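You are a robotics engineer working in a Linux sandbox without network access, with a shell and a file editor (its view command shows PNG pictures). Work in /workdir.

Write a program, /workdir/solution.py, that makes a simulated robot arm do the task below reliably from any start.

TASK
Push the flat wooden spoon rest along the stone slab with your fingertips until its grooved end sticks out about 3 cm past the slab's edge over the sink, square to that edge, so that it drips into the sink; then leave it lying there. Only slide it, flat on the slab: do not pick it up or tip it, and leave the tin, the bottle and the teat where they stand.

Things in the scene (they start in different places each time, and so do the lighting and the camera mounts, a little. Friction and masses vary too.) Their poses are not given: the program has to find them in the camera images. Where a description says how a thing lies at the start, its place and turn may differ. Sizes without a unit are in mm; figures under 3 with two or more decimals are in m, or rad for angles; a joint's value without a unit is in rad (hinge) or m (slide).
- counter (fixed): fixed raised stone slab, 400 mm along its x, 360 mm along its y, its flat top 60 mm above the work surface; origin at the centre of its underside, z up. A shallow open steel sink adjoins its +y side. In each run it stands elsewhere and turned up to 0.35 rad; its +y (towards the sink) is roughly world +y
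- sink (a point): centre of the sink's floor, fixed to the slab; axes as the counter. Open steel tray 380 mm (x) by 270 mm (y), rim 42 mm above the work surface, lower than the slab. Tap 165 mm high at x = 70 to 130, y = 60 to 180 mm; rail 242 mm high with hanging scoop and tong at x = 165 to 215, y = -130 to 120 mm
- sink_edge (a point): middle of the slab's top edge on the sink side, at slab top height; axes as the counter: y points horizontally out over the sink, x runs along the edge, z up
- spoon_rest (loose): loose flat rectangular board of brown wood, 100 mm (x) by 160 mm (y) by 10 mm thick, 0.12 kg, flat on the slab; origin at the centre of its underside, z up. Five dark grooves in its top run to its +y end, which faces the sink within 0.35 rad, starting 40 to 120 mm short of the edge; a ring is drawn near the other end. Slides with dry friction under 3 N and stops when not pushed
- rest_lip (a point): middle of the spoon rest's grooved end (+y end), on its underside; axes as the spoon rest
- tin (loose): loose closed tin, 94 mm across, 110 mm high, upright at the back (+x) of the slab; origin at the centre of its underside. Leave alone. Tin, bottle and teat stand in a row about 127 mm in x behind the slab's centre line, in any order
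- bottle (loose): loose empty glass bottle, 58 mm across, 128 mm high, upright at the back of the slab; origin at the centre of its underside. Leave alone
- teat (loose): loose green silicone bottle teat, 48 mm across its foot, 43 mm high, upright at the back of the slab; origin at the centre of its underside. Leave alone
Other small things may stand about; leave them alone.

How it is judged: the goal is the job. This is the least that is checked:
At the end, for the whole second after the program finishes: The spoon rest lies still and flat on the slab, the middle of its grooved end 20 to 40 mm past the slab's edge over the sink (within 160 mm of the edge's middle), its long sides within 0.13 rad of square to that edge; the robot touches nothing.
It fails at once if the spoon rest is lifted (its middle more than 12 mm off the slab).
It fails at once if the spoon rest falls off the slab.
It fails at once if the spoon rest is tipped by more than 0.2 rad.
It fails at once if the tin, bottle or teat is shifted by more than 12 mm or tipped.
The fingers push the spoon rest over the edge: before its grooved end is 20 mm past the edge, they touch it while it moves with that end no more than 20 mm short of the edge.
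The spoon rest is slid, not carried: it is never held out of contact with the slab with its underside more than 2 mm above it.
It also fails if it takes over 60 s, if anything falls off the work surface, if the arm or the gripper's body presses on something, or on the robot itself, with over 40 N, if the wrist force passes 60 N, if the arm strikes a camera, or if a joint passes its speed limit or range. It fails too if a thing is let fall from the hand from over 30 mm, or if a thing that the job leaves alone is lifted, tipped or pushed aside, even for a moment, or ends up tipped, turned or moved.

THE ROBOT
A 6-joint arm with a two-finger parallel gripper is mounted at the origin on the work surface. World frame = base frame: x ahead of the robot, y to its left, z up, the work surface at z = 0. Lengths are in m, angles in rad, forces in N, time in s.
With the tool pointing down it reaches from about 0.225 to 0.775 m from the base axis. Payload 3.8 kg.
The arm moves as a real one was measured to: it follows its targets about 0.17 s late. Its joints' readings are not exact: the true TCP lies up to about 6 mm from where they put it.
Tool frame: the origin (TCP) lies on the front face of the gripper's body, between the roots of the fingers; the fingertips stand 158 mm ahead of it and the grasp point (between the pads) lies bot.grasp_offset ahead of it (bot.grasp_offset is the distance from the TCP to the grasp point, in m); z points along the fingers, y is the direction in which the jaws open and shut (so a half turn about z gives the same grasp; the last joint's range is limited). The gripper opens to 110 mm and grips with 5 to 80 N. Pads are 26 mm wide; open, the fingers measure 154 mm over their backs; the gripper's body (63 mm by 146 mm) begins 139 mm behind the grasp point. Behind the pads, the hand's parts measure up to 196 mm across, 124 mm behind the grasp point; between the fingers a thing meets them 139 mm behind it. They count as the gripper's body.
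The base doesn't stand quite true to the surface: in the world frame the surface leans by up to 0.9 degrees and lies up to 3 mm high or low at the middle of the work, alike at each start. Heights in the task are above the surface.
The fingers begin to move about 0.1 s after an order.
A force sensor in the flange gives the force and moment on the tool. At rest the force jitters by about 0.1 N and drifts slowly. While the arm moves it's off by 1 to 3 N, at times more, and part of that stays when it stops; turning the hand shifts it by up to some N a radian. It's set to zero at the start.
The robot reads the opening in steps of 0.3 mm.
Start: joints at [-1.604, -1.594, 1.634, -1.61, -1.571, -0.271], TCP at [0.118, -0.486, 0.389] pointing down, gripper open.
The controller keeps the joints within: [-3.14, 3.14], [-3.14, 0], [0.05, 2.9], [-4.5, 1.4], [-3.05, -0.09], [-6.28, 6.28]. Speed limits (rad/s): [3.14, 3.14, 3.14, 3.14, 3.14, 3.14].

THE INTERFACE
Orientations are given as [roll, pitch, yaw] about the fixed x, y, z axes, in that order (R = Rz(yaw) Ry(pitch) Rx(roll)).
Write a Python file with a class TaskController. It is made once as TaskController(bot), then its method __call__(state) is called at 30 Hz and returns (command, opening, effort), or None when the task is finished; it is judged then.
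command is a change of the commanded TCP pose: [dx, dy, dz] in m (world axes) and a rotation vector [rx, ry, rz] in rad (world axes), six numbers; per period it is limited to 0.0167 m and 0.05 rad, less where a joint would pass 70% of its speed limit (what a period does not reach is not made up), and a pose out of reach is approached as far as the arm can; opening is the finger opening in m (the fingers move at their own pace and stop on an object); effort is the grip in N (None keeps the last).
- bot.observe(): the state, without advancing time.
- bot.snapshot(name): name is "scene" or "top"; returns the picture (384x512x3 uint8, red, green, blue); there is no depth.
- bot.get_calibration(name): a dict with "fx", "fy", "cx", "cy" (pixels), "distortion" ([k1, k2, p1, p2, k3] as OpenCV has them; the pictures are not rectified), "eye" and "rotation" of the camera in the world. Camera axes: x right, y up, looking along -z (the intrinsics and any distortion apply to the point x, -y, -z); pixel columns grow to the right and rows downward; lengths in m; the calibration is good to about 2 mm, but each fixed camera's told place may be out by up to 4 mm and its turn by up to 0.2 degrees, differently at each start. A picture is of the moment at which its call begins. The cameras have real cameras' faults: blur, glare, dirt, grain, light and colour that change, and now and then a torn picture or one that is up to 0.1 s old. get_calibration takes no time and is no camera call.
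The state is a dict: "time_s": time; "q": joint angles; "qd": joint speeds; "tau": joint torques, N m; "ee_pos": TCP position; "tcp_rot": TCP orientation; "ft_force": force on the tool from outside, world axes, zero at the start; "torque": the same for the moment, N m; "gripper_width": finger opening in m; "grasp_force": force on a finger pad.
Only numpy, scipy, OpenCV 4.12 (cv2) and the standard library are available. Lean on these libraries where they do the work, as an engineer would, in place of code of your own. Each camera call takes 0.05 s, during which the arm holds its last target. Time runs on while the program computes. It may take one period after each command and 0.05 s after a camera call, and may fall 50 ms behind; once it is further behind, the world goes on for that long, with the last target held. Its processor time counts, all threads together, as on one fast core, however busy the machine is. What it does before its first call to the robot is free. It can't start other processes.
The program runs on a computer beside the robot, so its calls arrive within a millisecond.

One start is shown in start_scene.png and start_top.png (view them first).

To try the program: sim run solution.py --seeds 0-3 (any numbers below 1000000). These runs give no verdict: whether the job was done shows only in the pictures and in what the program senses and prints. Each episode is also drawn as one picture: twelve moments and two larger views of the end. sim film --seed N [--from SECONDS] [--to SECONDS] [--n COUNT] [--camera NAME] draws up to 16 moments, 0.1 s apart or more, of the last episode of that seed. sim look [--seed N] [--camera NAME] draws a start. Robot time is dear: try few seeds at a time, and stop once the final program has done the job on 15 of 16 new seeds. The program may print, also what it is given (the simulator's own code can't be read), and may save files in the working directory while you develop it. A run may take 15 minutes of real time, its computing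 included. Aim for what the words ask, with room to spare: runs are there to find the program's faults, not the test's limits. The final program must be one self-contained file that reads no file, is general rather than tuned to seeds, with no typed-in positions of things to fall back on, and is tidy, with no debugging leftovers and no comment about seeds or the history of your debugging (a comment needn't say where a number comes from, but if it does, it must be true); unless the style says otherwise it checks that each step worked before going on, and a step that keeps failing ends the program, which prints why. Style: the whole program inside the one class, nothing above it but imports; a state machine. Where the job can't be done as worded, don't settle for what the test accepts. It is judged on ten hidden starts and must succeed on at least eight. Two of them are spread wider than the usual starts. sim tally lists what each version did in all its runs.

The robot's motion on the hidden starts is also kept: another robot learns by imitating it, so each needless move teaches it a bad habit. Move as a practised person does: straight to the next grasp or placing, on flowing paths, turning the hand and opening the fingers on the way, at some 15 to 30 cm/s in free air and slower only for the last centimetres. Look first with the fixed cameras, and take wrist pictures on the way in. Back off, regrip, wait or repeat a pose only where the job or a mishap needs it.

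View /workdir/start_scene.png

View /workdir/start_top.png

```bash
cd /workdir; ls -la; sim --help; sim run --help; sim look --help; sim film --help; nproc
```

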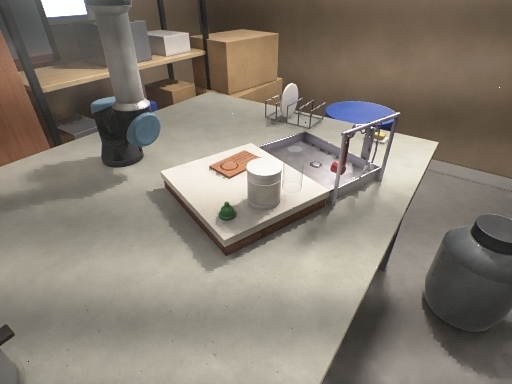

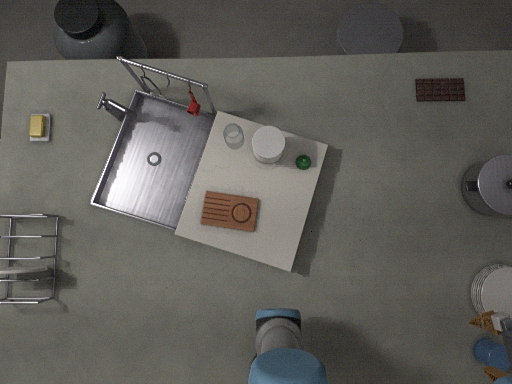

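```text
total 564
drwxr-xr-x  3 agent agent   4096 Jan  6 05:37 .
drwxr-xr-x 23 root  root    4096 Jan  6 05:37 ..
drwxr-xr-x  2 agent agent   4096 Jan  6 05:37 pics
-rw-r--r--  1 agent agent 244139 Jan  1  1970 start_scene.png
-rw-r--r--  1 agent agent 318640 Jan  1  1970 start_top.png
usage: sim [-h] {run,look,film,tally} ...

positional arguments:
  {run,look,film,tally}

options:
  -h, --help            show this help message and exit
usage: sim run [-h] [--seeds SEEDS] [--film] program

positional arguments:
  program

options:
  -h, --help     show this help message and exit
  --seeds SEEDS
  --film
usage: sim look [-h] [--seed SEED] [--camera CAMERA]

options:
  -h, --help       show this help message and exit
  --seed SEED
  --camera CAMERA
usage: sim film [-h] [--seed SEED] [--from START] [--to STOP] [--n N]
                [--camera CAMERA]

options:
  -h, --help       show this help message and exit
  --seed SEED
  --from START
  --to STOP
  --n N
  --camera CAMERA
4
```

```bash
cd /workdir; mkdir -p data; cat > grab.py <<'E'
import numpy as np, cv2, pickle, time
class TaskController:
    def __init__(s, bot):
        s.bot=bot
    def __call__(s, st):
        b=s.bot
        d={'st':st,'go':b.grasp_offset}
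        for n in ('top','scene'):
            d[n]=[b.snapshot(n) for _ in range(3)]; d['c'+n]=b.get_calibration(n)
        pickle.dump(d,open('data/g_%d.pkl'%(time.time_ns()),'wb'))
        print(st,b.grasp_offset,d['ctop'],d['cscene'])
        return None
E
sim run grab.py --seeds 0-1; ls data pics; python3 -c "import cv2,scipy,matplotlib"
```

```text
seed 0: ran (1.6 s)
  peaks (forces smoothed over 0.04 s; joint_speed as a share of its limit): {'wrist_N': 0.03, 'joint_speed': 0.0}
  printed:
    {'time_s': 0.0, 'q': array([-1.604316, -1.594308,  1.633836, -1.610292, -1.5708  , -0.271356]), 'qd': array([ 0.00063209, -0.0001135 , -0.00095616, -0.00032647, -0.0003942 ,
           -0.00010982]), 'tau': array([ 4.31482841e-01, -2.39127807e+01, -2.45181442e+01, -2.79710516e+00,
            2.84440990e-02,  6.64745084e-03]), 'ee_pos': array([ 0.11778077, -0.48591651,  0.38888836]), 'tcp_rot': array([ 3.14158753e+00, -3.21284620e-05,  1.80863265e+00]), 'ft_force': array([0., 0., 0.]), 'torque': array([-6.15304141e-05, -8.65752584e-04,  5.23702742e-04]), 'grasp_force': 0.0, 'gripper_width': 0.110532} 0.1389 {'fx': 381.6, 'fy': 381.6, 'cx': 261.5, 'cy': 171.02, 'distortion': array([ 0.16, -0.22,  0.  ,  0.  ,  0.  ]), 'eye': array([0.39348936, 0.02828731, 1.19003911]), 'rotation': array([ 0.18188838, -0.00952628, -1.57659345])} {'fx': 309.456, 'fy': 308.952, 'cx': 256.56399999999996, 'cy': 192.268, 'distortion': array([0., 0., 0., 0., 0.]), 'eye': array([ 1.01213515, -0.5575583 ,  0.59844239]), 'rotation': array([0.9311334 , 0.01308424, 0.61341958])}
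seed 1: ran (1.6 s)
  peaks (forces smoothed over 0.04 s; joint_speed as a share of its limit): {'wrist_N': 0.03, 'joint_speed': 0.0}
  printed:
    {'time_s': 0.0, 'q': array([-1.604292, -1.594284,  1.6338  , -1.610316, -1.570788, -0.271284]), 'qd': array([ 2.01759568e-05,  3.17856665e-04, -8.25650759e-04,  4.98043493e-06,
            1.30855789e-03,  6.62273429e-04]), 'tau': array([ 4.35093546e-01, -2.39346147e+01, -2.45099034e+01, -2.79463244e+00,
            4.68434520e-02,  1.54926925e-02]), 'ee_pos': array([ 0.11779407, -0.48593074,  0.3888969 ]), 'tcp_rot': array([3.14158562e+00, 5.77018764e-06, 1.80858465e+00]), 'ft_force': array([0., 0., 0.]), 'torque': array([0.01003456, 0.00668932, 0.00378113]), 'grasp_force': 0.0, 'gripper_width': 0.110532} 0.1389 {'fx': 381.6, 'fy': 381.6, 'cx': 261.5, 'cy': 171.02, 'distortion': array([ 0.16, -0.22,  0.  ,  0.  ,  0.  ]), 'eye': array([0.37785554, 0.03796387, 1.21346012]), 'rotation': array([ 1.89083070e-01, -1.31456509e-03, -1.61296946e+00])} {'fx': 309.456, 'fy': 308.952, 'cx': 256.56399999999996, 'cy': 192.268, 'distortion': array([0., 0., 0., 0., 0.]), 'eye': array([ 1.01404323, -0.58207756,  0.56370115]), 'rotation': array([0.97868882, 0.00873562, 0.59768676])}
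2 run
data:
g_1799213846769201755.pkl
g_1799213846785308639.pkl

pics:
Traceback (most recent call last):
  File "<string>", line 1, in <module>
    import cv2,scipy,matplotlib
ModuleNotFoundError: No module named 'matplotlib'
```

```bash
cd /workdir; sed -i '/print(st/d' grab.py; sim run grab.py --seeds 2-23 | grep -c ran; cat > mont.py <<'E'
import pickle,glob,cv2,numpy as np
fs=sorted(glob.glob('data/g_*.pkl'))
for n in('top','scene'):
  for k in range(0,len(fs),12):
    ims=[pickle.load(open(f,'rb'))[n][0][...,::-1].copy() for f in fs[k:k+12]]
    for i,m in enumerate(ims): cv2.putText(m,str(k+i),(5,20),0,.7,(0,255,255),2)
    cv2.imwrite(f'm_{n}{k//12}.png',np.vstack([np.hstack(ims[i:i+4]) for i in (0,4,8)]))
E
python3 mont.py; ls pics
```

View /workdir/m_top0.png

View /workdir/m_top1.png

View /workdir/m_scene0.png

```text
22
```

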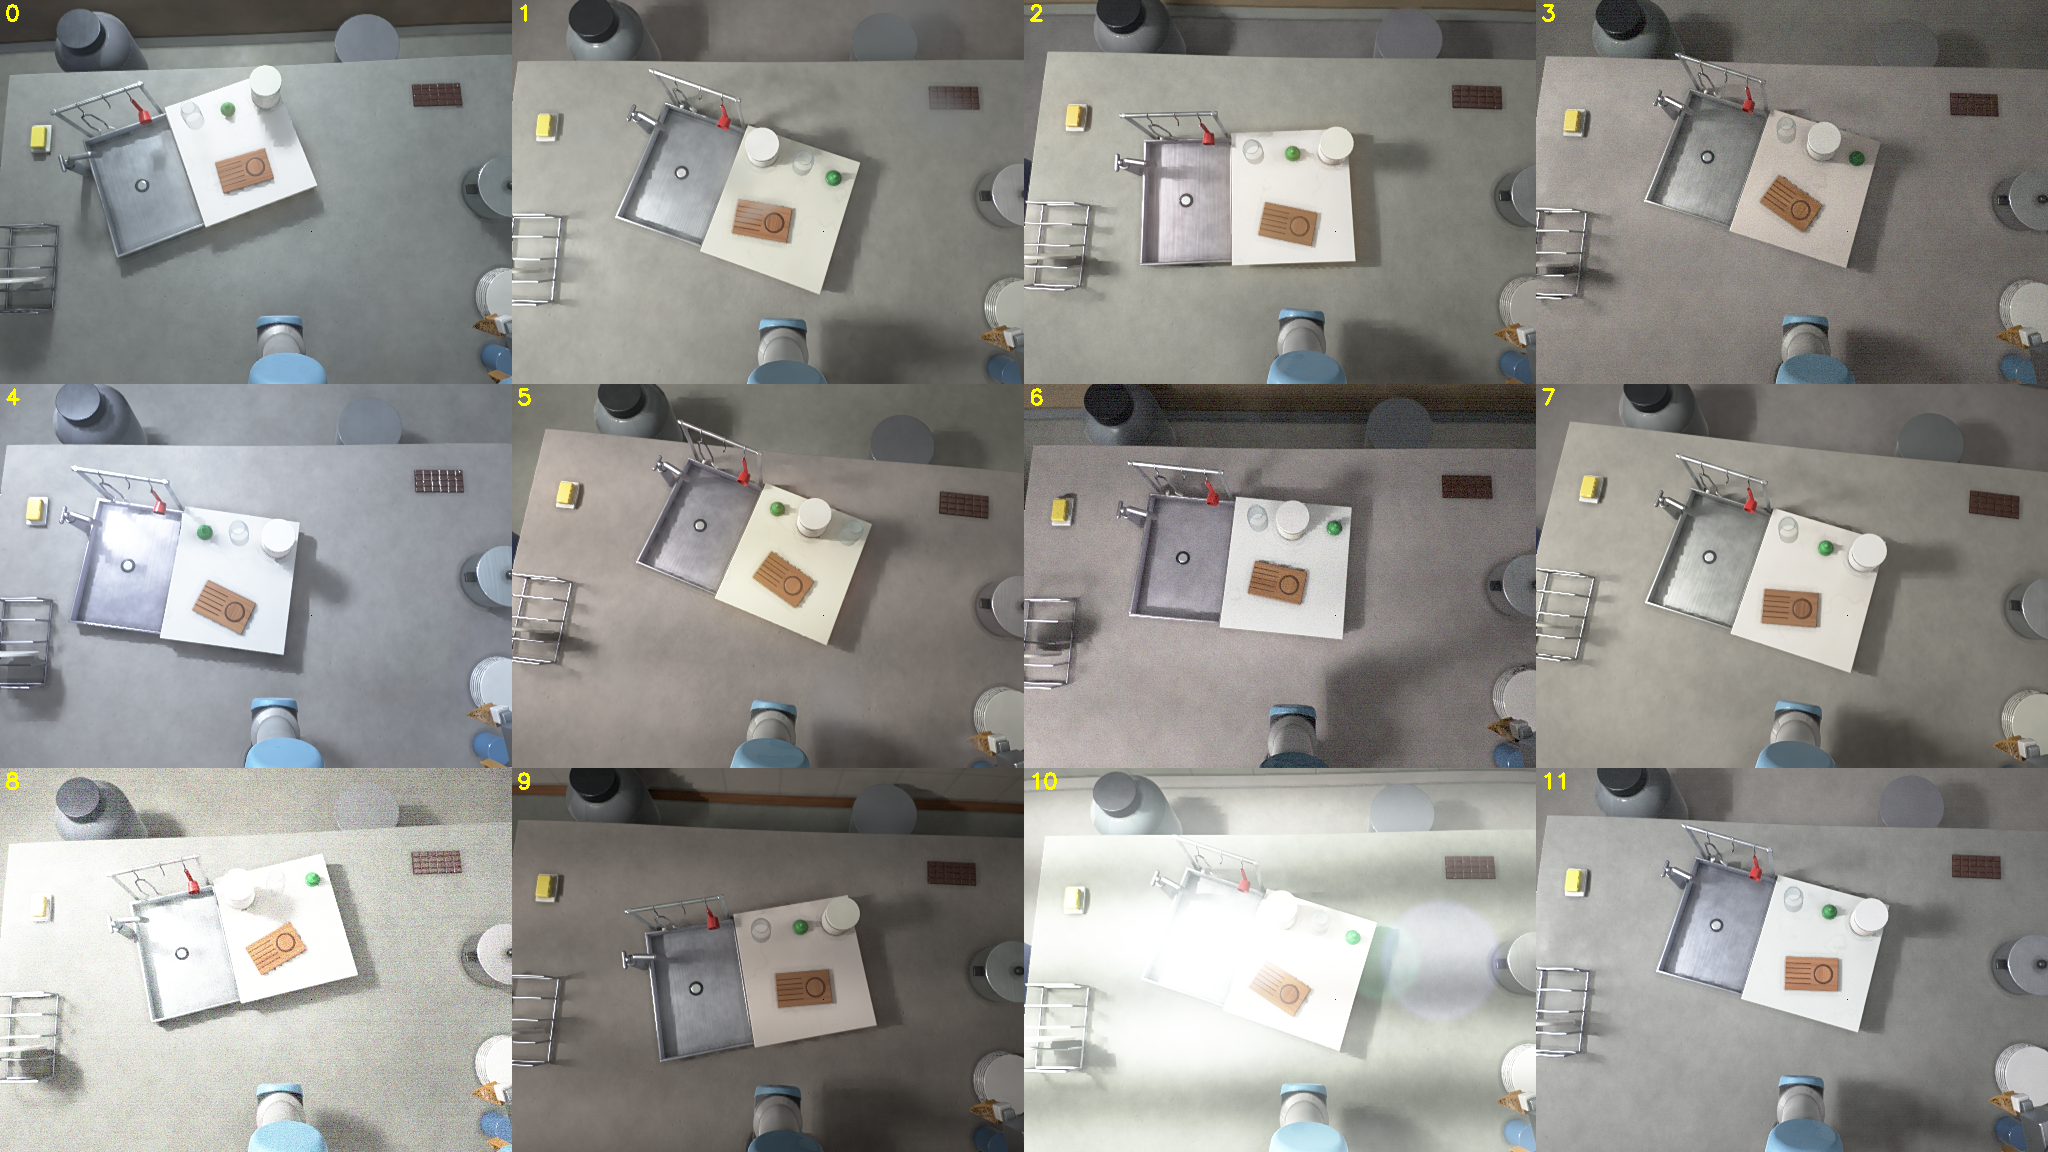

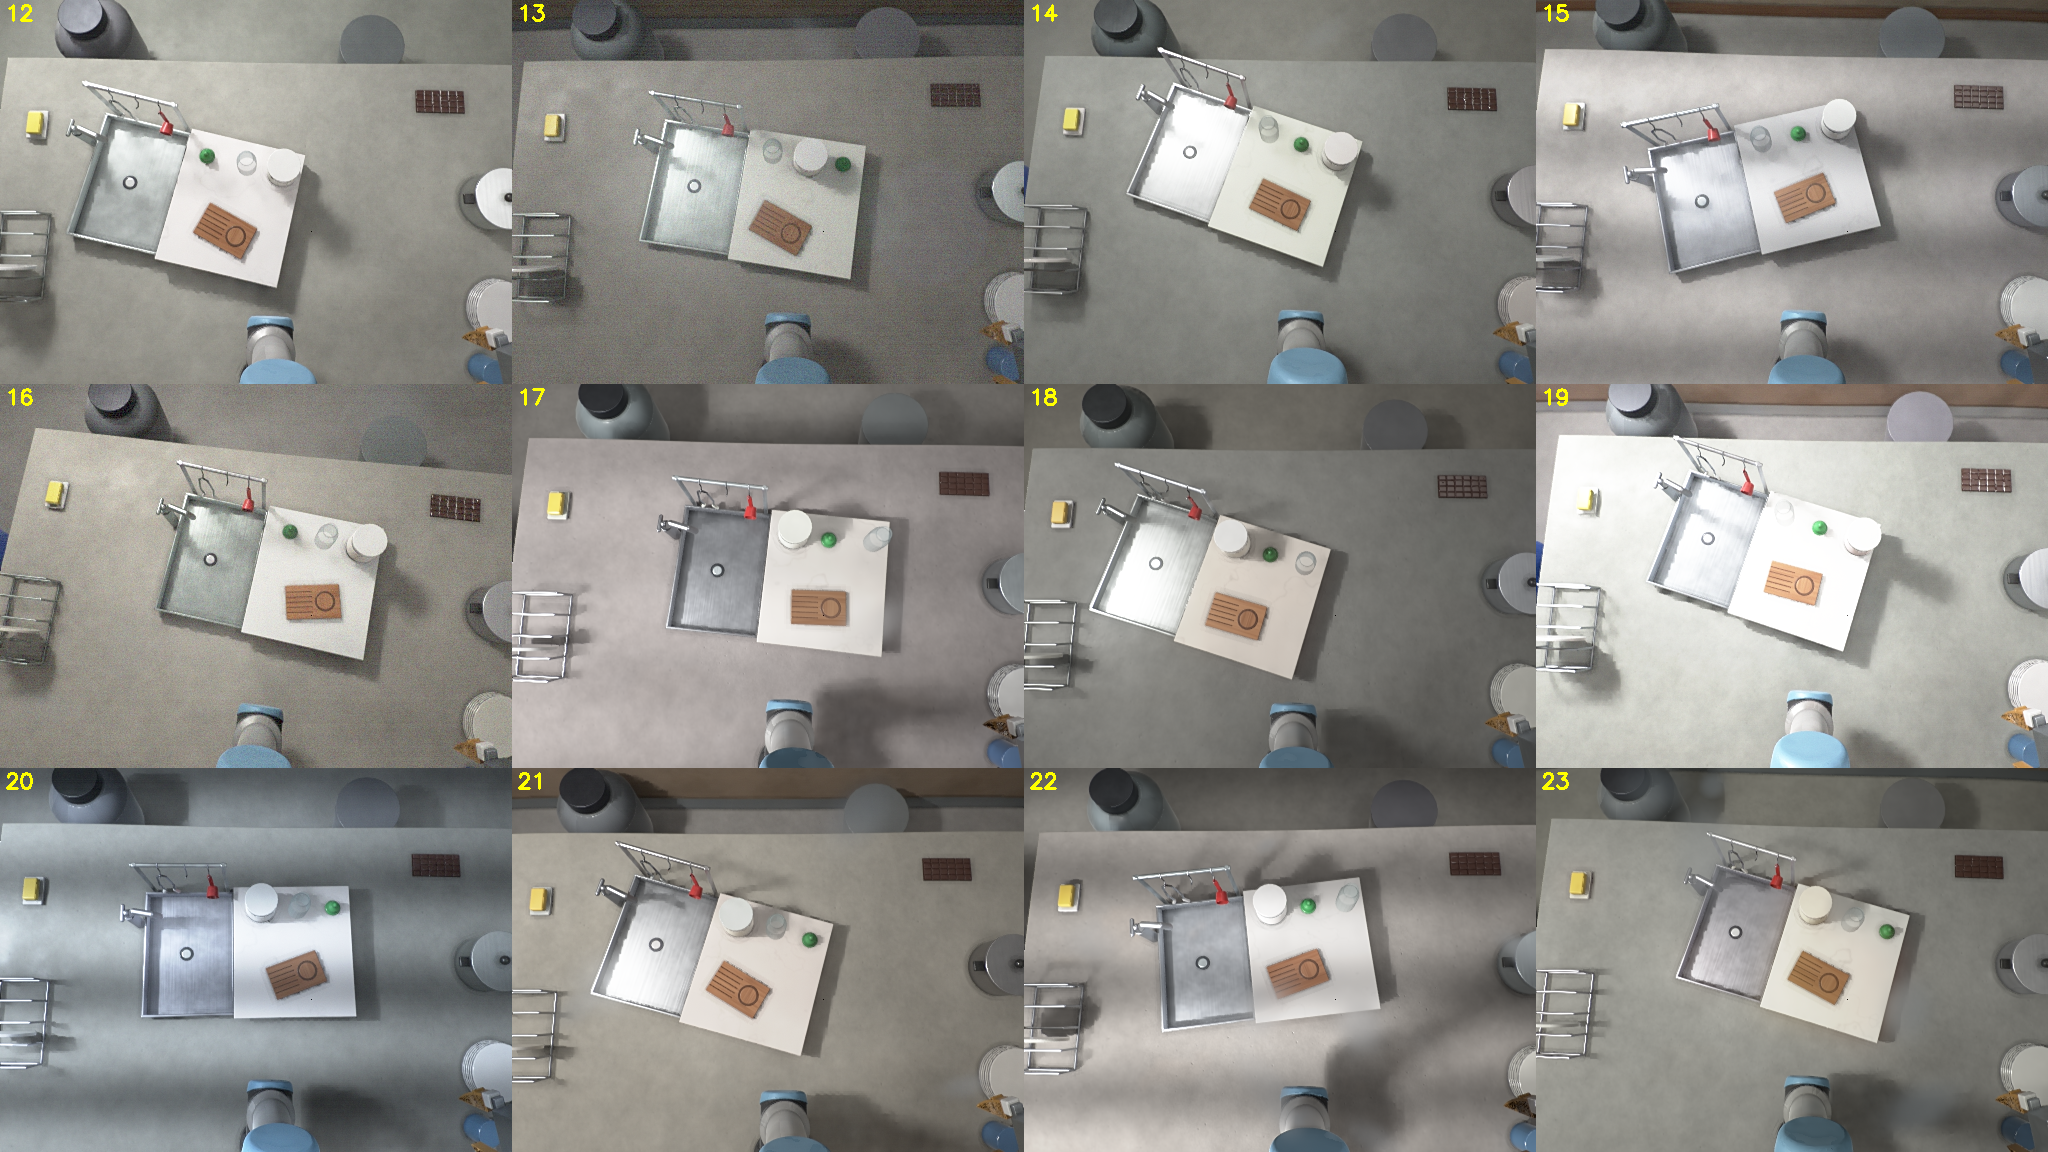

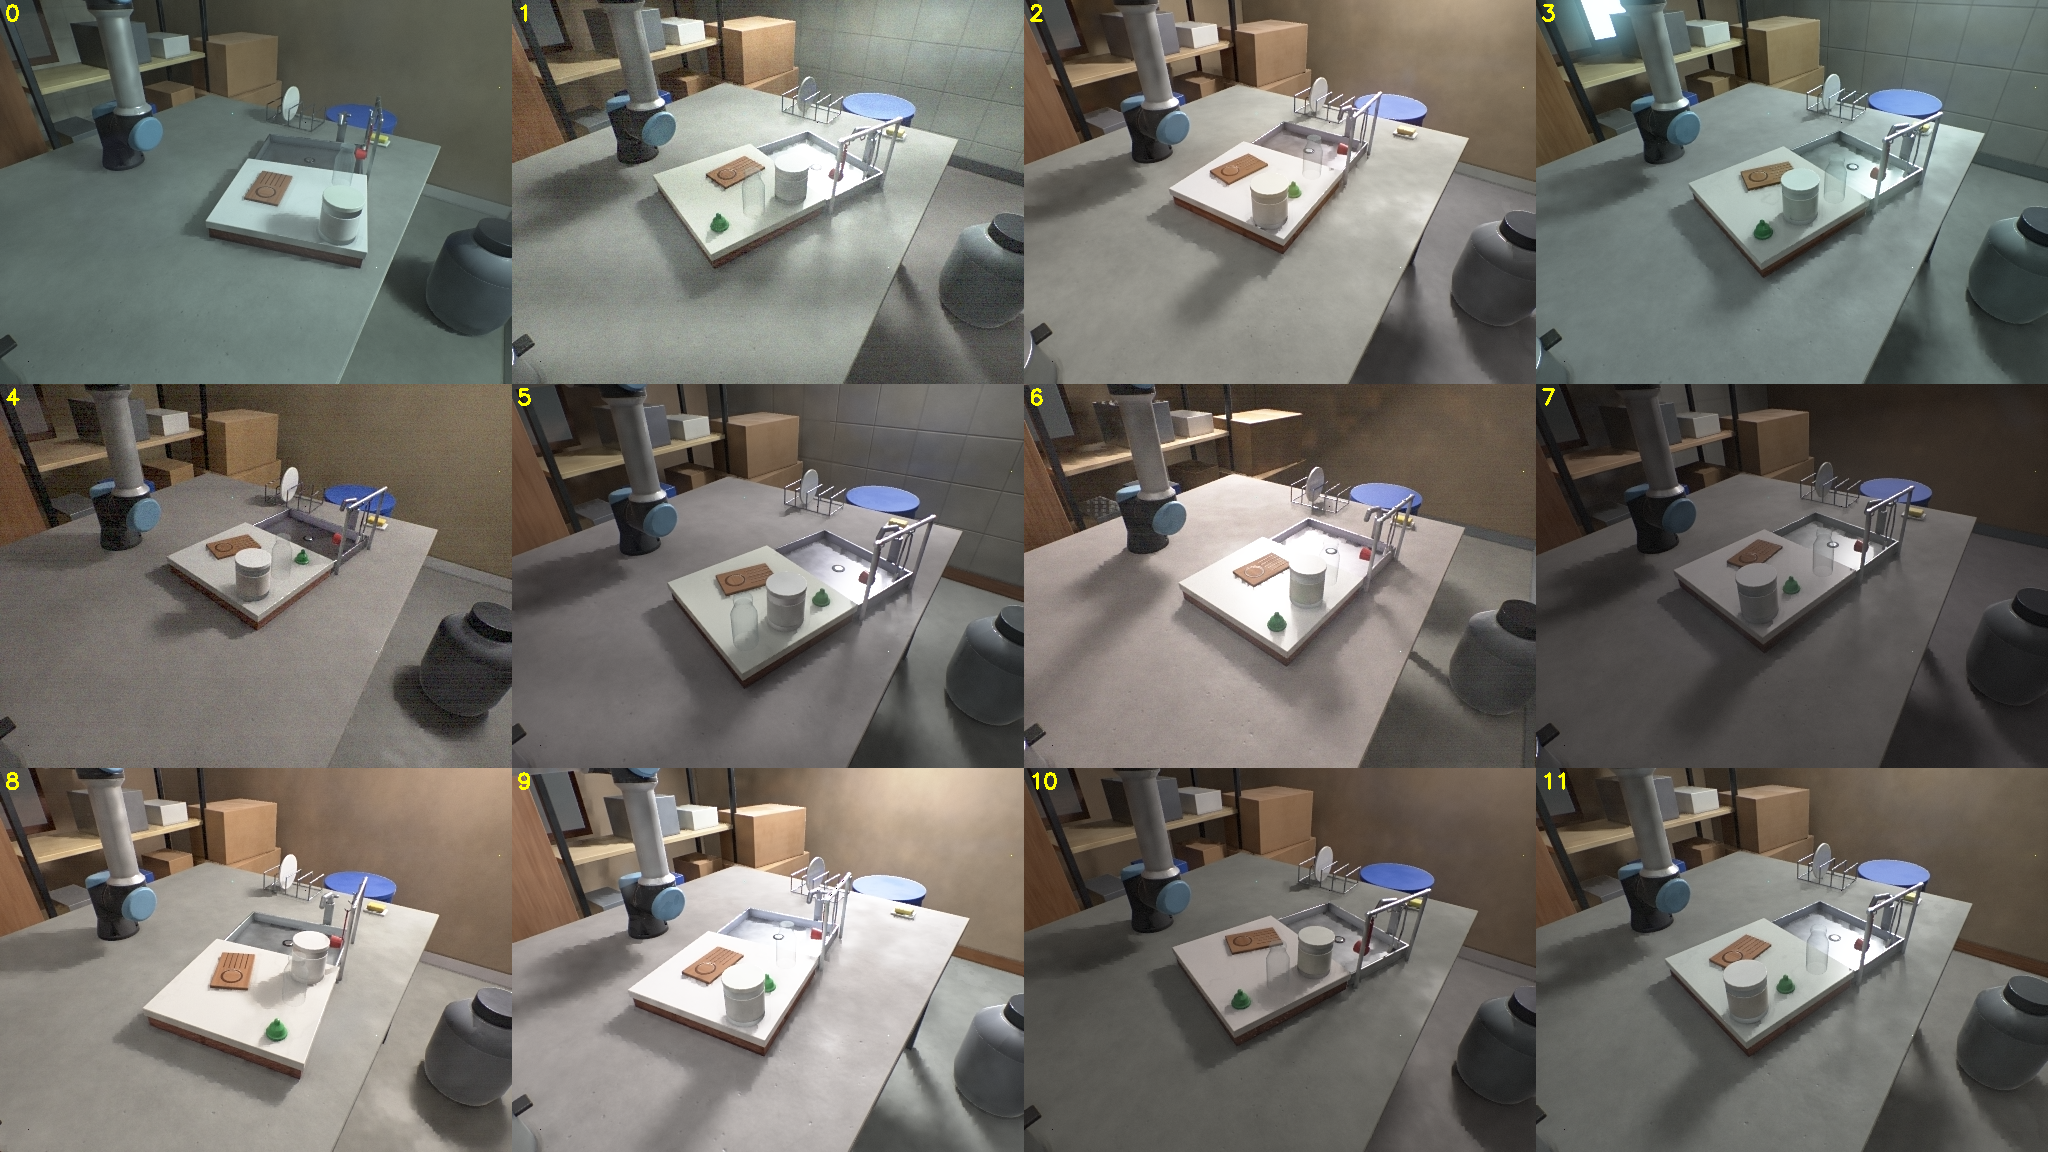

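```bash
cd /workdir; cat > rect.py <<'E'
import pickle,glob,cv2,numpy as np,sys
from scipy.spatial.transform import Rotation as R
fs=sorted(glob.glob('data/g_*.pkl'))
def proj(c,P):
    Rm=R.from_euler('xyz',c['rotation']).as_matrix()
    p=(P-c['eye'])@Rm; x=p[...,0]/-p[...,2]; y=-p[...,1]/-p[...,2]
    r=x*x+y*y;k=c['distortion'];s=1+k[0]*r+k[1]*r*r
    return np.stack([c['fx']*x*s+c['cx'],c['fy']*y*s+c['cy']],-1).astype(np.float32)
X,Y=np.meshgrid(np.arange(.9,.2,-.0014),np.arange(.45,-.25,-.0014),indexing='ij')
P=np.stack([X,Y,X*0+.06],-1)
rows=[]
for n in('top','scene'):
    r=[]
    for i in map(int,sys.argv[1:]):
        d=pickle.load(open(fs[i],'rb'))
        r.append(cv2.remap(np.median(d[n],0).astype(np.uint8),proj(d['c'+n],P),None,cv2.INTER_CUBIC)[...,::-1])
        print(i,n,[m.mean().round(1) for m in d[n]])
    rows.append(np.hstack(r))
cv2.imwrite('r.png',np.vstack(rows))
E
python3 rect.py 10 8 3 14
```

View /workdir/r.png

```text
10 top [np.float64(206.2), np.float64(212.3), np.float64(202.5)]
8 top [np.float64(202.0), np.float64(200.3), np.float64(201.9)]
3 top [np.float64(118.4), np.float64(123.7), np.float64(118.0)]
14 top [np.float64(133.3), np.float64(132.9), np.float64(130.4)]
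10 scene [np.float64(83.8), np.float64(83.8), np.float64(83.8)]
8 scene [np.float64(133.1), np.float64(133.7), np.float64(133.1)]
3 scene [np.float64(111.2), np.float64(113.2), np.float64(113.1)]
14 scene [np.float64(76.0), np.float64(75.0), np.float64(76.3)]
```

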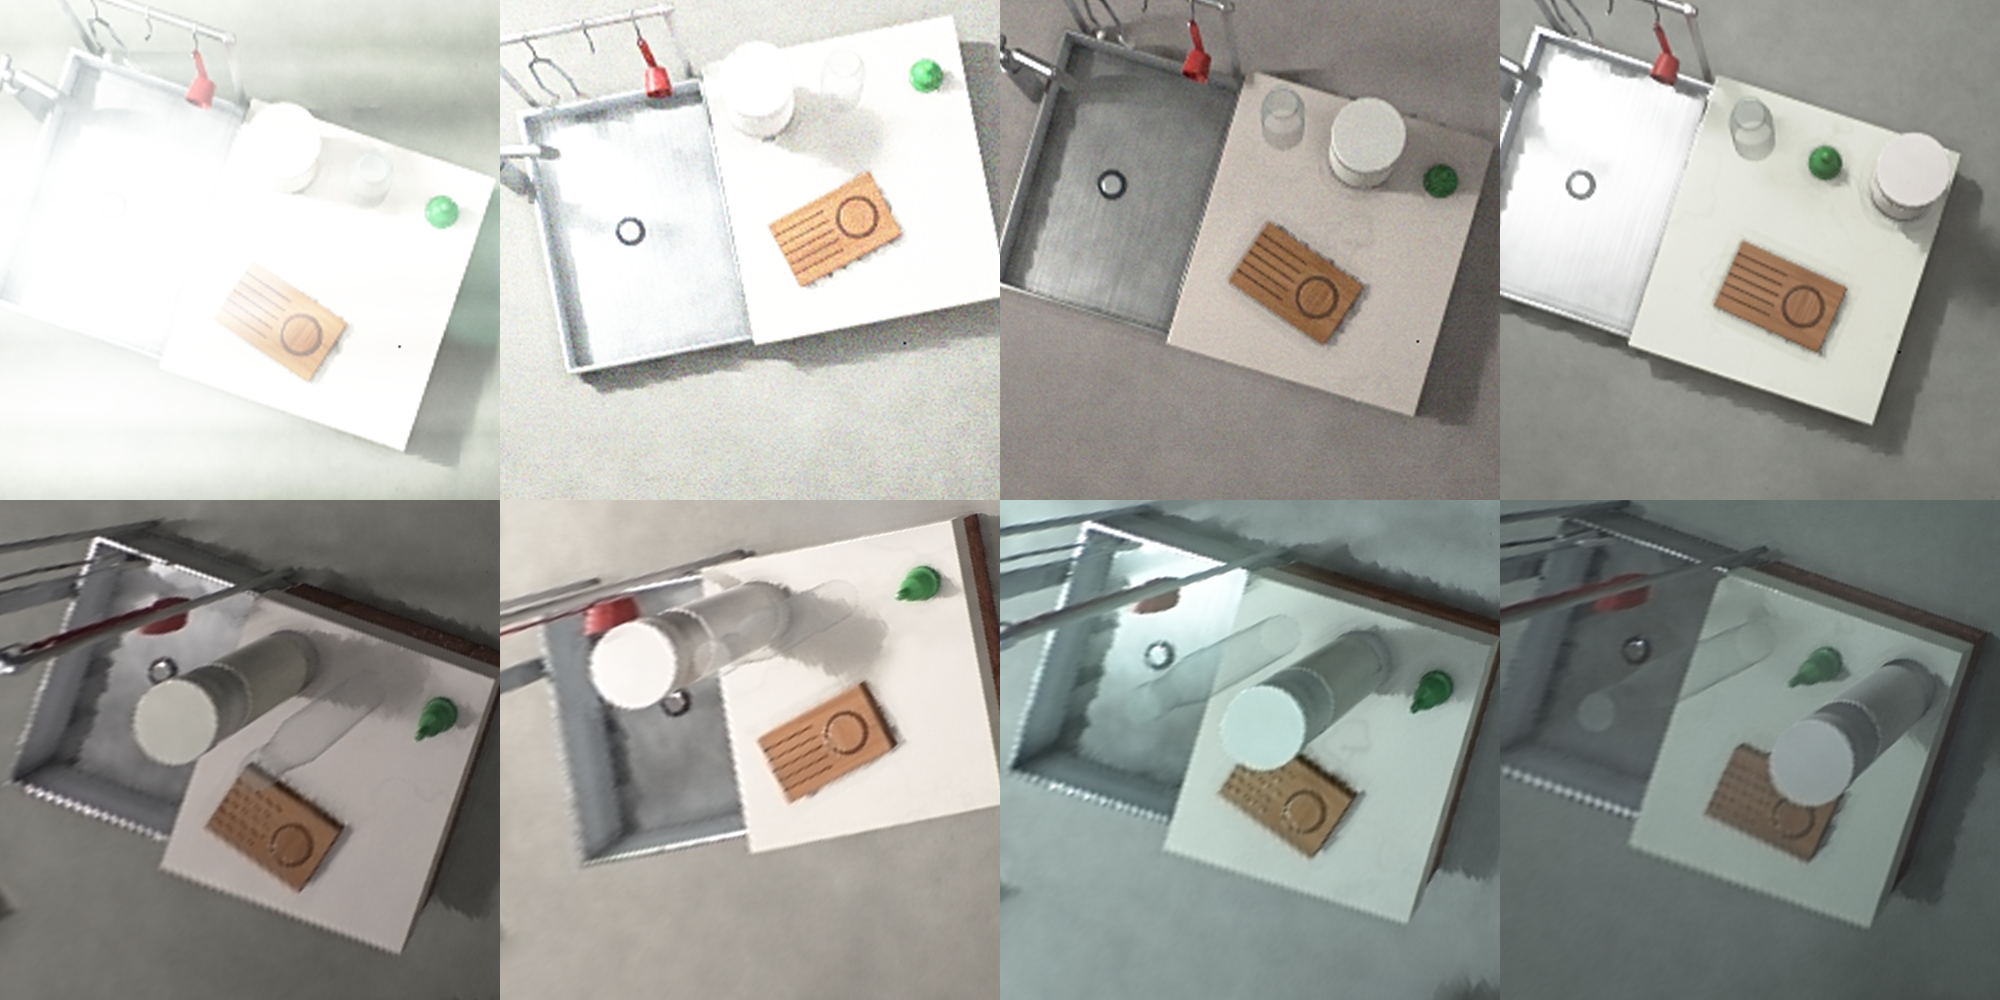

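```bash
cd /workdir; cat > vis.py <<'E'
import cv2
import numpy as np
from scipy.optimize import least_squares
from scipy.spatial.transform import Rotation
class V:
    SLAB_HALF = np.array([0.200, 0.180])
    SLAB_TOP = 0.060
    REST_HALF = np.array([0.050, 0.080])
    REST_THICKNESS = 0.010
#BEGIN
    # ---------------------------------------------------------------- geometry
    # A planar pose is [x, y, yaw].

    @staticmethod
    def to_world(pose, local):
        c, s = np.cos(pose[2]), np.sin(pose[2])
        return np.asarray(local) @ np.array([[c, s], [-s, c]]) + pose[:2]

    @staticmethod
    def to_local(pose, world):
        c, s = np.cos(pose[2]), np.sin(pose[2])
        return (np.asarray(world) - pose[:2]) @ np.array([[c, -s], [s, c]])

    def overhang(self, rest, slab):
        """How far the middle of the grooved end lies past the sink edge."""
        lip = self.to_world(rest, [0.0, self.REST_HALF[1]])
        return self.to_local(slab, lip)[1] - self.SLAB_HALF[1]

    # ------------------------------------------------------------------ vision

    def sample(self, camera, image, xy, z):
        """The image's values at a 2-D array of world points at height z."""
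        cal = self.calibration[camera]
        turn = Rotation.from_euler("xyz", cal["rotation"]).as_matrix() * [1, -1, -1]
        points = (np.dstack([xy, np.full(xy.shape[:2], z)]) - cal["eye"]) @ turn
        u, v = points[..., 0] / points[..., 2], points[..., 1] / points[..., 2]
        k1, k2, p1, p2, k3 = cal["distortion"]
        r2 = u * u + v * v
        radial = 1 + r2 * (k1 + r2 * (k2 + r2 * k3))
        col = cal["cx"] + cal["fx"] * (u * radial + 2 * p1 * u * v + p2 * (r2 + 2 * u * u))
        row = cal["cy"] + cal["fy"] * (v * radial + 2 * p2 * u * v + p1 * (r2 + 2 * v * v))
        return cv2.remap(image, col.astype(np.float32), row.astype(np.float32),
                         cv2.INTER_LINEAR, borderMode=cv2.BORDER_REPLICATE)

    @staticmethod
    def woodiness(picture):
        """High on brown wood; low on stone, steel, shadows and pure red or yellow."""
        red, green, blue = cv2.split(picture.astype(np.float32))
        return np.minimum(red - blue, 3 * np.minimum(red - green, green - blue + 8))

    @staticmethod
    def paleness(picture):
        return 100 * np.log(cv2.cvtColor(picture, cv2.COLOR_RGB2GRAY).astype(np.float32) + 20)

    def search_rectangle(self, camera, image, half, z, centre, reach, yaws, grain):
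        """Coarse pose of the rectangle whose outline best steps down from inside to outside."""
        cell = 0.005
        nx, ny = np.round(half / cell).astype(int)
        span = round(reach / cell)
        n = round(1.2 * (span + max(nx, ny)))
        ticks = np.arange(-n, n + 1) * cell
        plan = self.sample(camera, image, np.dstack(np.meshgrid(ticks, ticks)) + centre, z)
        plan = cv2.GaussianBlur(plan, (0, 0), 0.7)

        def shifted(array, dx, dy):
            return array[n + dy - span:n + dy + span + 1, n + dx - span:n + dx + span + 1]

        best_score, best_pose = -np.inf, None
        for yaw in yaws:
            turned = cv2.warpAffine(plan, cv2.getRotationMatrix2D((n, n), np.degrees(yaw), 1),
                                    plan.shape, borderMode=cv2.BORDER_REPLICATE)
            gx, gy = (cv2.Sobel(turned, -1, *order, scale=0.25) for order in ((1, 0), (0, 1)))
            gx = cv2.blur(gx / (np.abs(gx) + grain), (1, 2 * ny + 1))
            gy = cv2.blur(gy / (np.abs(gy) + grain), (2 * nx + 1, 1))
            score = shifted(gx, -nx, 0) - shifted(gx, nx, 0) + shifted(gy, 0, -ny) - shifted(gy, 0, ny)
            _, peak, _, at = cv2.minMaxLoc(score)
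            if peak > best_score:
                xy = self.to_world(np.r_[centre, yaw], (np.array(at) - span) * cell)
                best_score, best_pose = peak, np.r_[xy, yaw]
        return best_pose

    def fit_rectangle(self, camera, image, half, heights, pose, windows, least_step):
        """Refine a rectangle's pose on its edges, searching each of the windows in turn.

        heights and the returned shares of edge found are for the sides +x, -x, +y, -y.
        """
        for window in windows:
            across = np.arange(-window - 0.004, window + 0.0045, 0.001)
            points, sides, steps = [], [], []
            for side, normal in enumerate(self.SIDES):
                tangent = normal[::-1]
                length = abs(tangent @ half) - 0.006
                along = np.linspace(-length, length, 8 * self.PIECES)
                edge = normal * half + along[:, None] * tangent
                strip = edge[:, None] + across[:, None] * normal
                values = self.sample(camera, image, self.to_world(pose, strip), heights[side])
                profiles = values.reshape(self.PIECES, 8, -1).mean(1)
                drops = cv2.GaussianBlur(profiles[:, :-6] - profiles[:, 6:], (5, 1), 1.0)
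                for drop, middle in zip(drops, edge.reshape(self.PIECES, 8, 2).mean(1)):
                    i = drop.argmax()
                    if 0 < i < len(drop) - 1 and drop[i] > least_step:
                        before, peak, after = drop[i - 1:i + 2]
                        offset = across[i + 3] + 0.0005 * (after - before) / (2 * peak - before - after)
                        points.append(self.to_world(pose, middle + offset * normal))
                        sides.append(side)
            if len(points) < self.PIECES:
                return pose, np.zeros(4)
            normals, guess = self.SIDES[sides], pose

            def misfit(trial):
                return (self.to_local(trial, points) * normals).sum(1) - np.abs(normals) @ half

            pose = least_squares(lambda trial: np.r_[misfit(trial), (trial - guess) * [0.03, 0.03, 0.002]],
                                 guess, loss="soft_l1", f_scale=0.001, x_scale=[1, 1, 10], max_nfev=12).x
        self.res=[np.median(misfit(pose)[np.array(sides)==k])*1000 if k in sides else np.nan for k in range(4)]
        agreeing = np.array(sides)[np.abs(misfit(pose)) < 0.003]
        return pose, np.bincount(agreeing, minlength=4) / self.PIECES
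#END
    SIDES = np.array([[1, 0], [-1, 0], [0, 1], [0, -1]])
    PIECES=8
E
cat > tv.py <<'E'
import pickle,glob,time,warnings
from vis import *
np.set_printoptions(precision=2,suppress=True,linewidth=220,sign=' ',floatmode='fixed')
cv2.setNumThreads(1)
fs=sorted(glob.glob('data/g_*.pkl'))
for i,f in enumerate(fs):
    d=pickle.load(open(f,'rb')); v=V(); v.calibration={n:d['c'+n] for n in('top','scene')}
    for n in ('top','scene'):
        t=time.process_time()
        im=d[n][0]; w=v.woodiness(im); p=v.paleness(im)
        r=v.search_rectangle(n,w,v.REST_HALF,.068,np.array([.5,.05]),.33,np.arange(-1,1.01,.1),15)
        eye=v.to_local(r,d['c'+n]['eye'][:2])
        h=np.where(v.SIDES@eye>np.abs(v.SIDES)@v.REST_HALF,.065,.07)
        r,sr=v.fit_rectangle(n,w,v.REST_HALF,h,r,(.01,.005),8); rr=np.array(v.res)
        s=v.search_rectangle(n,p,v.SLAB_HALF,.06,r[:2],.14,r[2]+np.arange(-.6,.61,.03),6)
        s,ss=v.fit_rectangle(n,p,v.SLAB_HALF,[.06]*4,s,(.009,.005),2.5)
        print(i,n[:3],'%3d'%((time.process_time()-t)*1e3),(r*1000).round().astype(int),(sr*8).astype(int),rr.round(1),(s*1000).round().astype(int),(ss*8).astype(int),np.round(v.res,1),'oh %.1f x %.0f a %.3f'%(v.overhang(r,s)*1e3,v.to_local(s,r[:2])[0]*1e3,r[2]-s[2]))
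E
python3 tv.py
```

```text
0 top  37 [ 603   81  251] [ 8  8  8  8] [-0.70 -0.70 -0.60 -0.50] [ 681   93  316] [ 7  8  8  5] [-0.50 -0.40 -0.10 -0.30] oh -86.7 x -78 a -0.065
0 sce  29 [ 609   71  244] [ 8  8  8  8] [ 1.20  1.30  1.00  0.90] [ 687   82  304] [ 8  8  7  8] [-0.20 -0.10 -0.70 -0.50] oh -87.4 x -78 a -0.060
1 top  29 [ 454   52 -179] [ 8  8  8  8] [-0.00  0.00  0.20  0.20] [ 498   -7 -340] [ 7  8  8  8] [ 0.10  0.10  0.20  0.30] oh -60.2 x -61 a 0.161
1 sce  31 [ 435   63 -196] [ 0  7  8  5] [ 6.40  0.10  1.70  1.80] [ 491   -3 -350] [ 8  0  1  8] [-0.00   nan  3.00  0.40] oh -57.9 x -75 a 0.154
2 top  29 [ 424   35 -179] [ 8  8  8  8] [-0.80 -0.80 -0.20 -0.20] [ 511   25   59] [ 7  8  6  7] [ 0.20  0.20  0.30  0.20] oh -88.0 x -86 a -0.238
2 sce  30 [ 422   37 -186] [ 8  8  7  7] [ 0.40  0.60 -2.30 -2.20] [ 508   28   43] [ 4  8  7  7] [ 2.60  1.50 -1.30 -1.80] oh -89.3 x -85 a -0.228
3 top  28 [ 503   37 -597] [ 8  8  8  8] [-0.50 -0.60 -0.20 -0.20] [ 560  -12 -288] [ 7  8  8  8] [ 0.10  0.10  0.80  0.90] oh -73.7 x -69 a -0.309
3 sce  29 [ 496   40 -592] [ 2  8  4  8] [ 3.10  1.30 -0.60 -0.30] [ 552  -10 -315] [ 3  6  5  4] [ 2.50  1.90  0.90  1.80] oh -72.5 x -69 a -0.276
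4 top  31 [ 440  133 -470] [ 8  8  8  8] [-0.60 -0.60 -0.60 -0.60] [ 525  108 -152] [ 8  8  8  8] [-0.20 -0.10 -0.50 -0.30] oh -93.0 x -88 a -0.318
4 sce  32 [ 438  135 -488] [ 4  7  1  8] [-0.30 -0.20 -3.90 -1.20] [ 521  109 -160] [ 0  7  7  8] [ 6.20  2.10 -2.10 -1.70] oh -91.4 x -86 a -0.328
5 top  30 [ 534    4 -522] [ 8  8  8  8] [-0.30 -0.30 -0.30 -0.30] [ 596  -27 -296] [ 8  8  8  8] [-1.30 -0.70 -0.40 -0.40] oh -90.9 x -69 a -0.226
5 sce  31 [ 525    8 -512] [ 4  3  6  8] [ 0.80  1.90  1.80  0.80] [ 586  -29 -332] [ 2  4  4  5] [ 2.60  1.70  1.20  0.80] oh -86.3 x -70 a -0.180
6 top  28 [ 523   41 -204] [ 8  8  8  8] [-0.40 -0.30 -0.50 -0.50] [575  11 -87] [ 8  8  8  8] [ 0.20  0.20  0.00  0.10] oh -75.6 x -55 a -0.117
6 sce  31 [ 523   45 -225] [ 4  8  2  7] [-0.20  0.10 -3.20 -2.30] [574  16 -96] [ 5  5  2  8] [ 2.80  2.70  2.10  0.20] oh -76.8 x -53 a -0.129
7 top  31 [ 440   47   34] [ 8  8  8  8] [-1.20 -1.10 -0.70 -0.70] [ 511   -6 -191] [ 7  8  8  7] [-0.30 -0.20  0.10  0.10] oh -63.8 x -79 a 0.225
7 sce  31 [ 432   61   59] [ 2  5  0  4] [-1.90 -0.40   nan  0.10] [ 501   -1 -241] [ 2  4  5  4] [ 1.40  0.80 -0.40 -0.50] oh -60.4 x -82 a 0.300
8 top  29 [578 -18 490] [ 8  8  8  8] [-1.00 -0.70 -0.60 -0.70] [649 -46 193] [ 7  8  7  8] [ 0.90  0.80 -0.30  0.10] oh -62.8 x -64 a 0.297
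8 sce  30 [567 -12 489] [ 8  8  6  7] [-0.30 -0.40 -2.10 -2.00] [640 -41 182] [ 5  4  6  8] [ 2.70  3.00  0.80  0.50] oh -62.1 x -66 a 0.306
9 top  29 [453 -82 113] [ 8  8  8  8] [-1.00 -1.00 -0.30 -0.30] [514 -82 201] [ 8  8  8  7] [ 0.50  0.50  0.30  0.50] oh -88.2 x -59 a -0.088
9 sce  30 [457 -78 106] [ 7  8  5  8] [-0.10 -0.30 -2.30 -2.30] [516 -78 193] [ 5  8  4  8] [ 2.60  2.00 -1.30 -0.40] oh -89.4 x -59 a -0.087
10 top  30 [ 450   58 -581] [ 8  8  7  8] [-0.60 -0.60 -0.90 -0.70] [ 517   -9 -328] [ 7  8  2  8] [ 1.00  0.90  2.50  0.20] oh -60.8 x -84 a -0.253
10 sce  30 [ 449   59 -634] [ 4  7  8  6] [-2.50 -1.10 -1.80 -1.30] [ 514  -11 -357] [ 1  8  4  6] [ 3.80  1.30  0.30  0.20] oh -60.0 x -85 a -0.277
11 top  29 [476 -28  -4] [ 8  8  8  8] [-0.50 -0.40 -0.20 -0.20] [ 547  -43 -247] [ 7  8  8  8] [-0.40 -0.20  0.10  0.10] oh -104.7 x -72 a 0.242
11 sce  31 [469 -17  -4] [ 0  8  8  5] [ 5.40  0.40  0.80  2.30] [ 544  -41 -284] [ 3  5  5  4] [ 1.80  1.20  1.00  0.80] oh -101.0 x -78 a 0.279
12 top  30 [ 420  126 -495] [ 8  8  8  8] [-0.70 -0.70 -0.80 -0.80] [ 495  106 -225] [ 7  8  8  8] [-0.10  0.00 -0.40 -0.40] oh -100.0 x -78 a -0.270
12 sce  31 [ 425  122 -508] [ 2  8  4  4] [ 0.40 -0.00 -2.80 -2.90] [ 498   99 -239] [ 7  8  8  0] [ 2.40  1.40 -0.30 -5.00] oh -97.8 x -77 a -0.269
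13 top  29 [ 429   13 -517] [ 8  8  8  8] [-0.30 -0.40  0.60  0.30] [ 508  -43 -166] [ 8  8  8  8] [ 0.60  0.50  0.40  0.20] oh -62.1 x -87 a -0.351
13 sce  31 [ 420   14 -535] [ 5  8  4  8] [-1.50 -0.50 -2.10 -0.90] [ 498  -46 -201] [ 3  4  5  4] [ 2.40  2.00  1.60  1.60] oh -61.9 x -88 a -0.334
14 top  30 [ 485   58 -425] [ 8  8  8  8] [-0.10 -0.10  0.00  0.00] [ 551   38 -316] [ 7  8  8  8] [-0.20 -0.10 -0.00  0.00] oh -101.8 x -69 a -0.109
14 sce  32 [ 482   58 -452] [ 1  8  8  8] [ 2.40  0.20  0.20  0.30] [ 551   37 -332] [ 3  1  8  7] [ 3.10  3.10 -1.00 -1.30] oh -103.1 x -72 a -0.120
15 top  29 [501  -2 405] [ 8  8  8  8] [-0.50 -0.50 -0.40 -0.30] [571  -6 254] [ 7  8  7  7] [-0.20 -0.10  0.30  0.20] oh -80.3 x -67 a 0.152
15 sce  28 [ 498    0  408] [ 8  8  6  4] [-0.60 -0.50 -1.40 -2.90] [570  -3 235] [ 5  4  8  7] [ 2.00  2.60  0.40  0.60] oh -81.6 x -69 a 0.173
16 top  28 [ 484 -130  140] [ 8  8  8  8] [-0.50 -0.60 -0.20 -0.20] [ 552 -129 -107] [ 7  8  8  7] [ 0.10  0.10  0.30  0.30] oh -110.6 x -68 a 0.247
16 sce  29 [ 490 -122  148] [ 4  8  1  5] [ 0.20  0.10 -4.10 -0.60] [ 558 -125 -120] [ 8  8  8  5] [ 2.20  2.20 -0.90 -2.00] oh -108.5 x -68 a 0.268
17 top  29 [437 -87 -13] [ 8  8  8  8] [-0.90 -0.90 -0.60 -0.50] [ 517 -106  -90] [ 7  8  8  8] [-0.10 -0.10  0.20  0.30] oh -88.7 x -82 a 0.077
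17 sce  30 [438 -89 -16] [ 8  8  7  8] [-2.30 -2.20 -2.60 -1.90] [ 519 -115 -124] [ 4  6  4  4] [ 1.70  1.50  1.30  1.80] oh -84.9 x -83 a 0.108
18 top  28 [ 430  161 -279] [ 8  8  8  8] [-0.90 -0.90 -0.90 -0.90] [ 496  109 -306] [ 8  8  8  8] [-0.60 -0.30 -0.40 -0.20] oh -70.2 x -79 a 0.027
18 sce  29 [ 416  165 -298] [ 7  8  8  4] [-0.00  0.20 -1.20 -2.70] [ 487  111 -310] [ 3  0  4  8] [ 1.20  6.80  0.40  0.20] oh -70.7 x -84 a 0.012
19 top  28 [ 493   51 -237] [ 8  8  8  8] [-1.10 -1.20 -1.10 -1.10] [ 540   17 -290] [ 7  8  7  8] [-0.20 -0.10  2.10  0.90] oh -80.2 x -55 a 0.053
19 sce  28 [ 495   49 -243] [ 5  8  8  0] [-0.10 -0.10 -0.10 -6.00] [ 542   14 -310] [ 6  8  8  5] [ 2.50  2.20 -0.60 -1.20] oh -81.1 x -55 a 0.067
20 top  28 [481 -94 357] [ 8  8  8  8] [-0.20 -0.20  0.10  0.10] [557 -88  18] [ 7  8  8  8] [ 0.60  0.50  0.30  0.40] oh -109.7 x -75 a 0.339
20 sce  29 [479 -88 347] [ 8  8  0  8] [-0.90 -1.30 -4.90 -0.30] [556 -87 -15] [ 4  5  6  3] [ 1.60  1.40  0.00 -0.10] oh -107.6 x -76 a 0.362
21 top  29 [ 466  120 -560] [ 8  8  8  8] [-0.70 -0.60 -0.50 -0.60] [ 519   58 -288] [ 8  8  8  8] [ 0.20  0.20  0.40  0.50] oh -58.8 x -68 a -0.272
21 sce  25 [ 454  124 -600] [ 0  0  0  0] [ 0.20  0.20  0.40  0.50] [ 512   60 -293] [ 7  0  4  8] [ 1.60  6.70  0.60  0.10] oh -59.3 x -74 a -0.307
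22 top  28 [ 493    4  342] [ 8  8  8  8] [-0.70 -0.70 -0.20 -0.20] [571 -33 107] [ 7  8  8  8] [ 0.10  0.10  0.40  0.50] oh -57.6 x -74 a 0.235
22 sce  28 [ 491    7  342] [ 0  8  0  3] [  nan -0.10   nan  0.30] [567 -27  94] [ 6  7  2  8] [ 2.00  1.40  0.30  0.00] oh -60.9 x -73 a 0.247
23 top  28 [ 466  -38 -470] [ 8  8  8  8] [-0.70 -0.70 -0.30 -0.30] [ 521  -93 -273] [ 7  8  8  8] [ 0.30  0.10  0.30  0.40] oh -64.2 x -67 a -0.197
23 sce  29 [ 462  -35 -473] [ 4  8  8  8] [ 2.10  1.50 -0.20 -0.10] [ 513  -91 -296] [ 2  7  3  7] [ 3.20  1.30  0.80  0.20] oh -63.0 x -65 a -0.178
```

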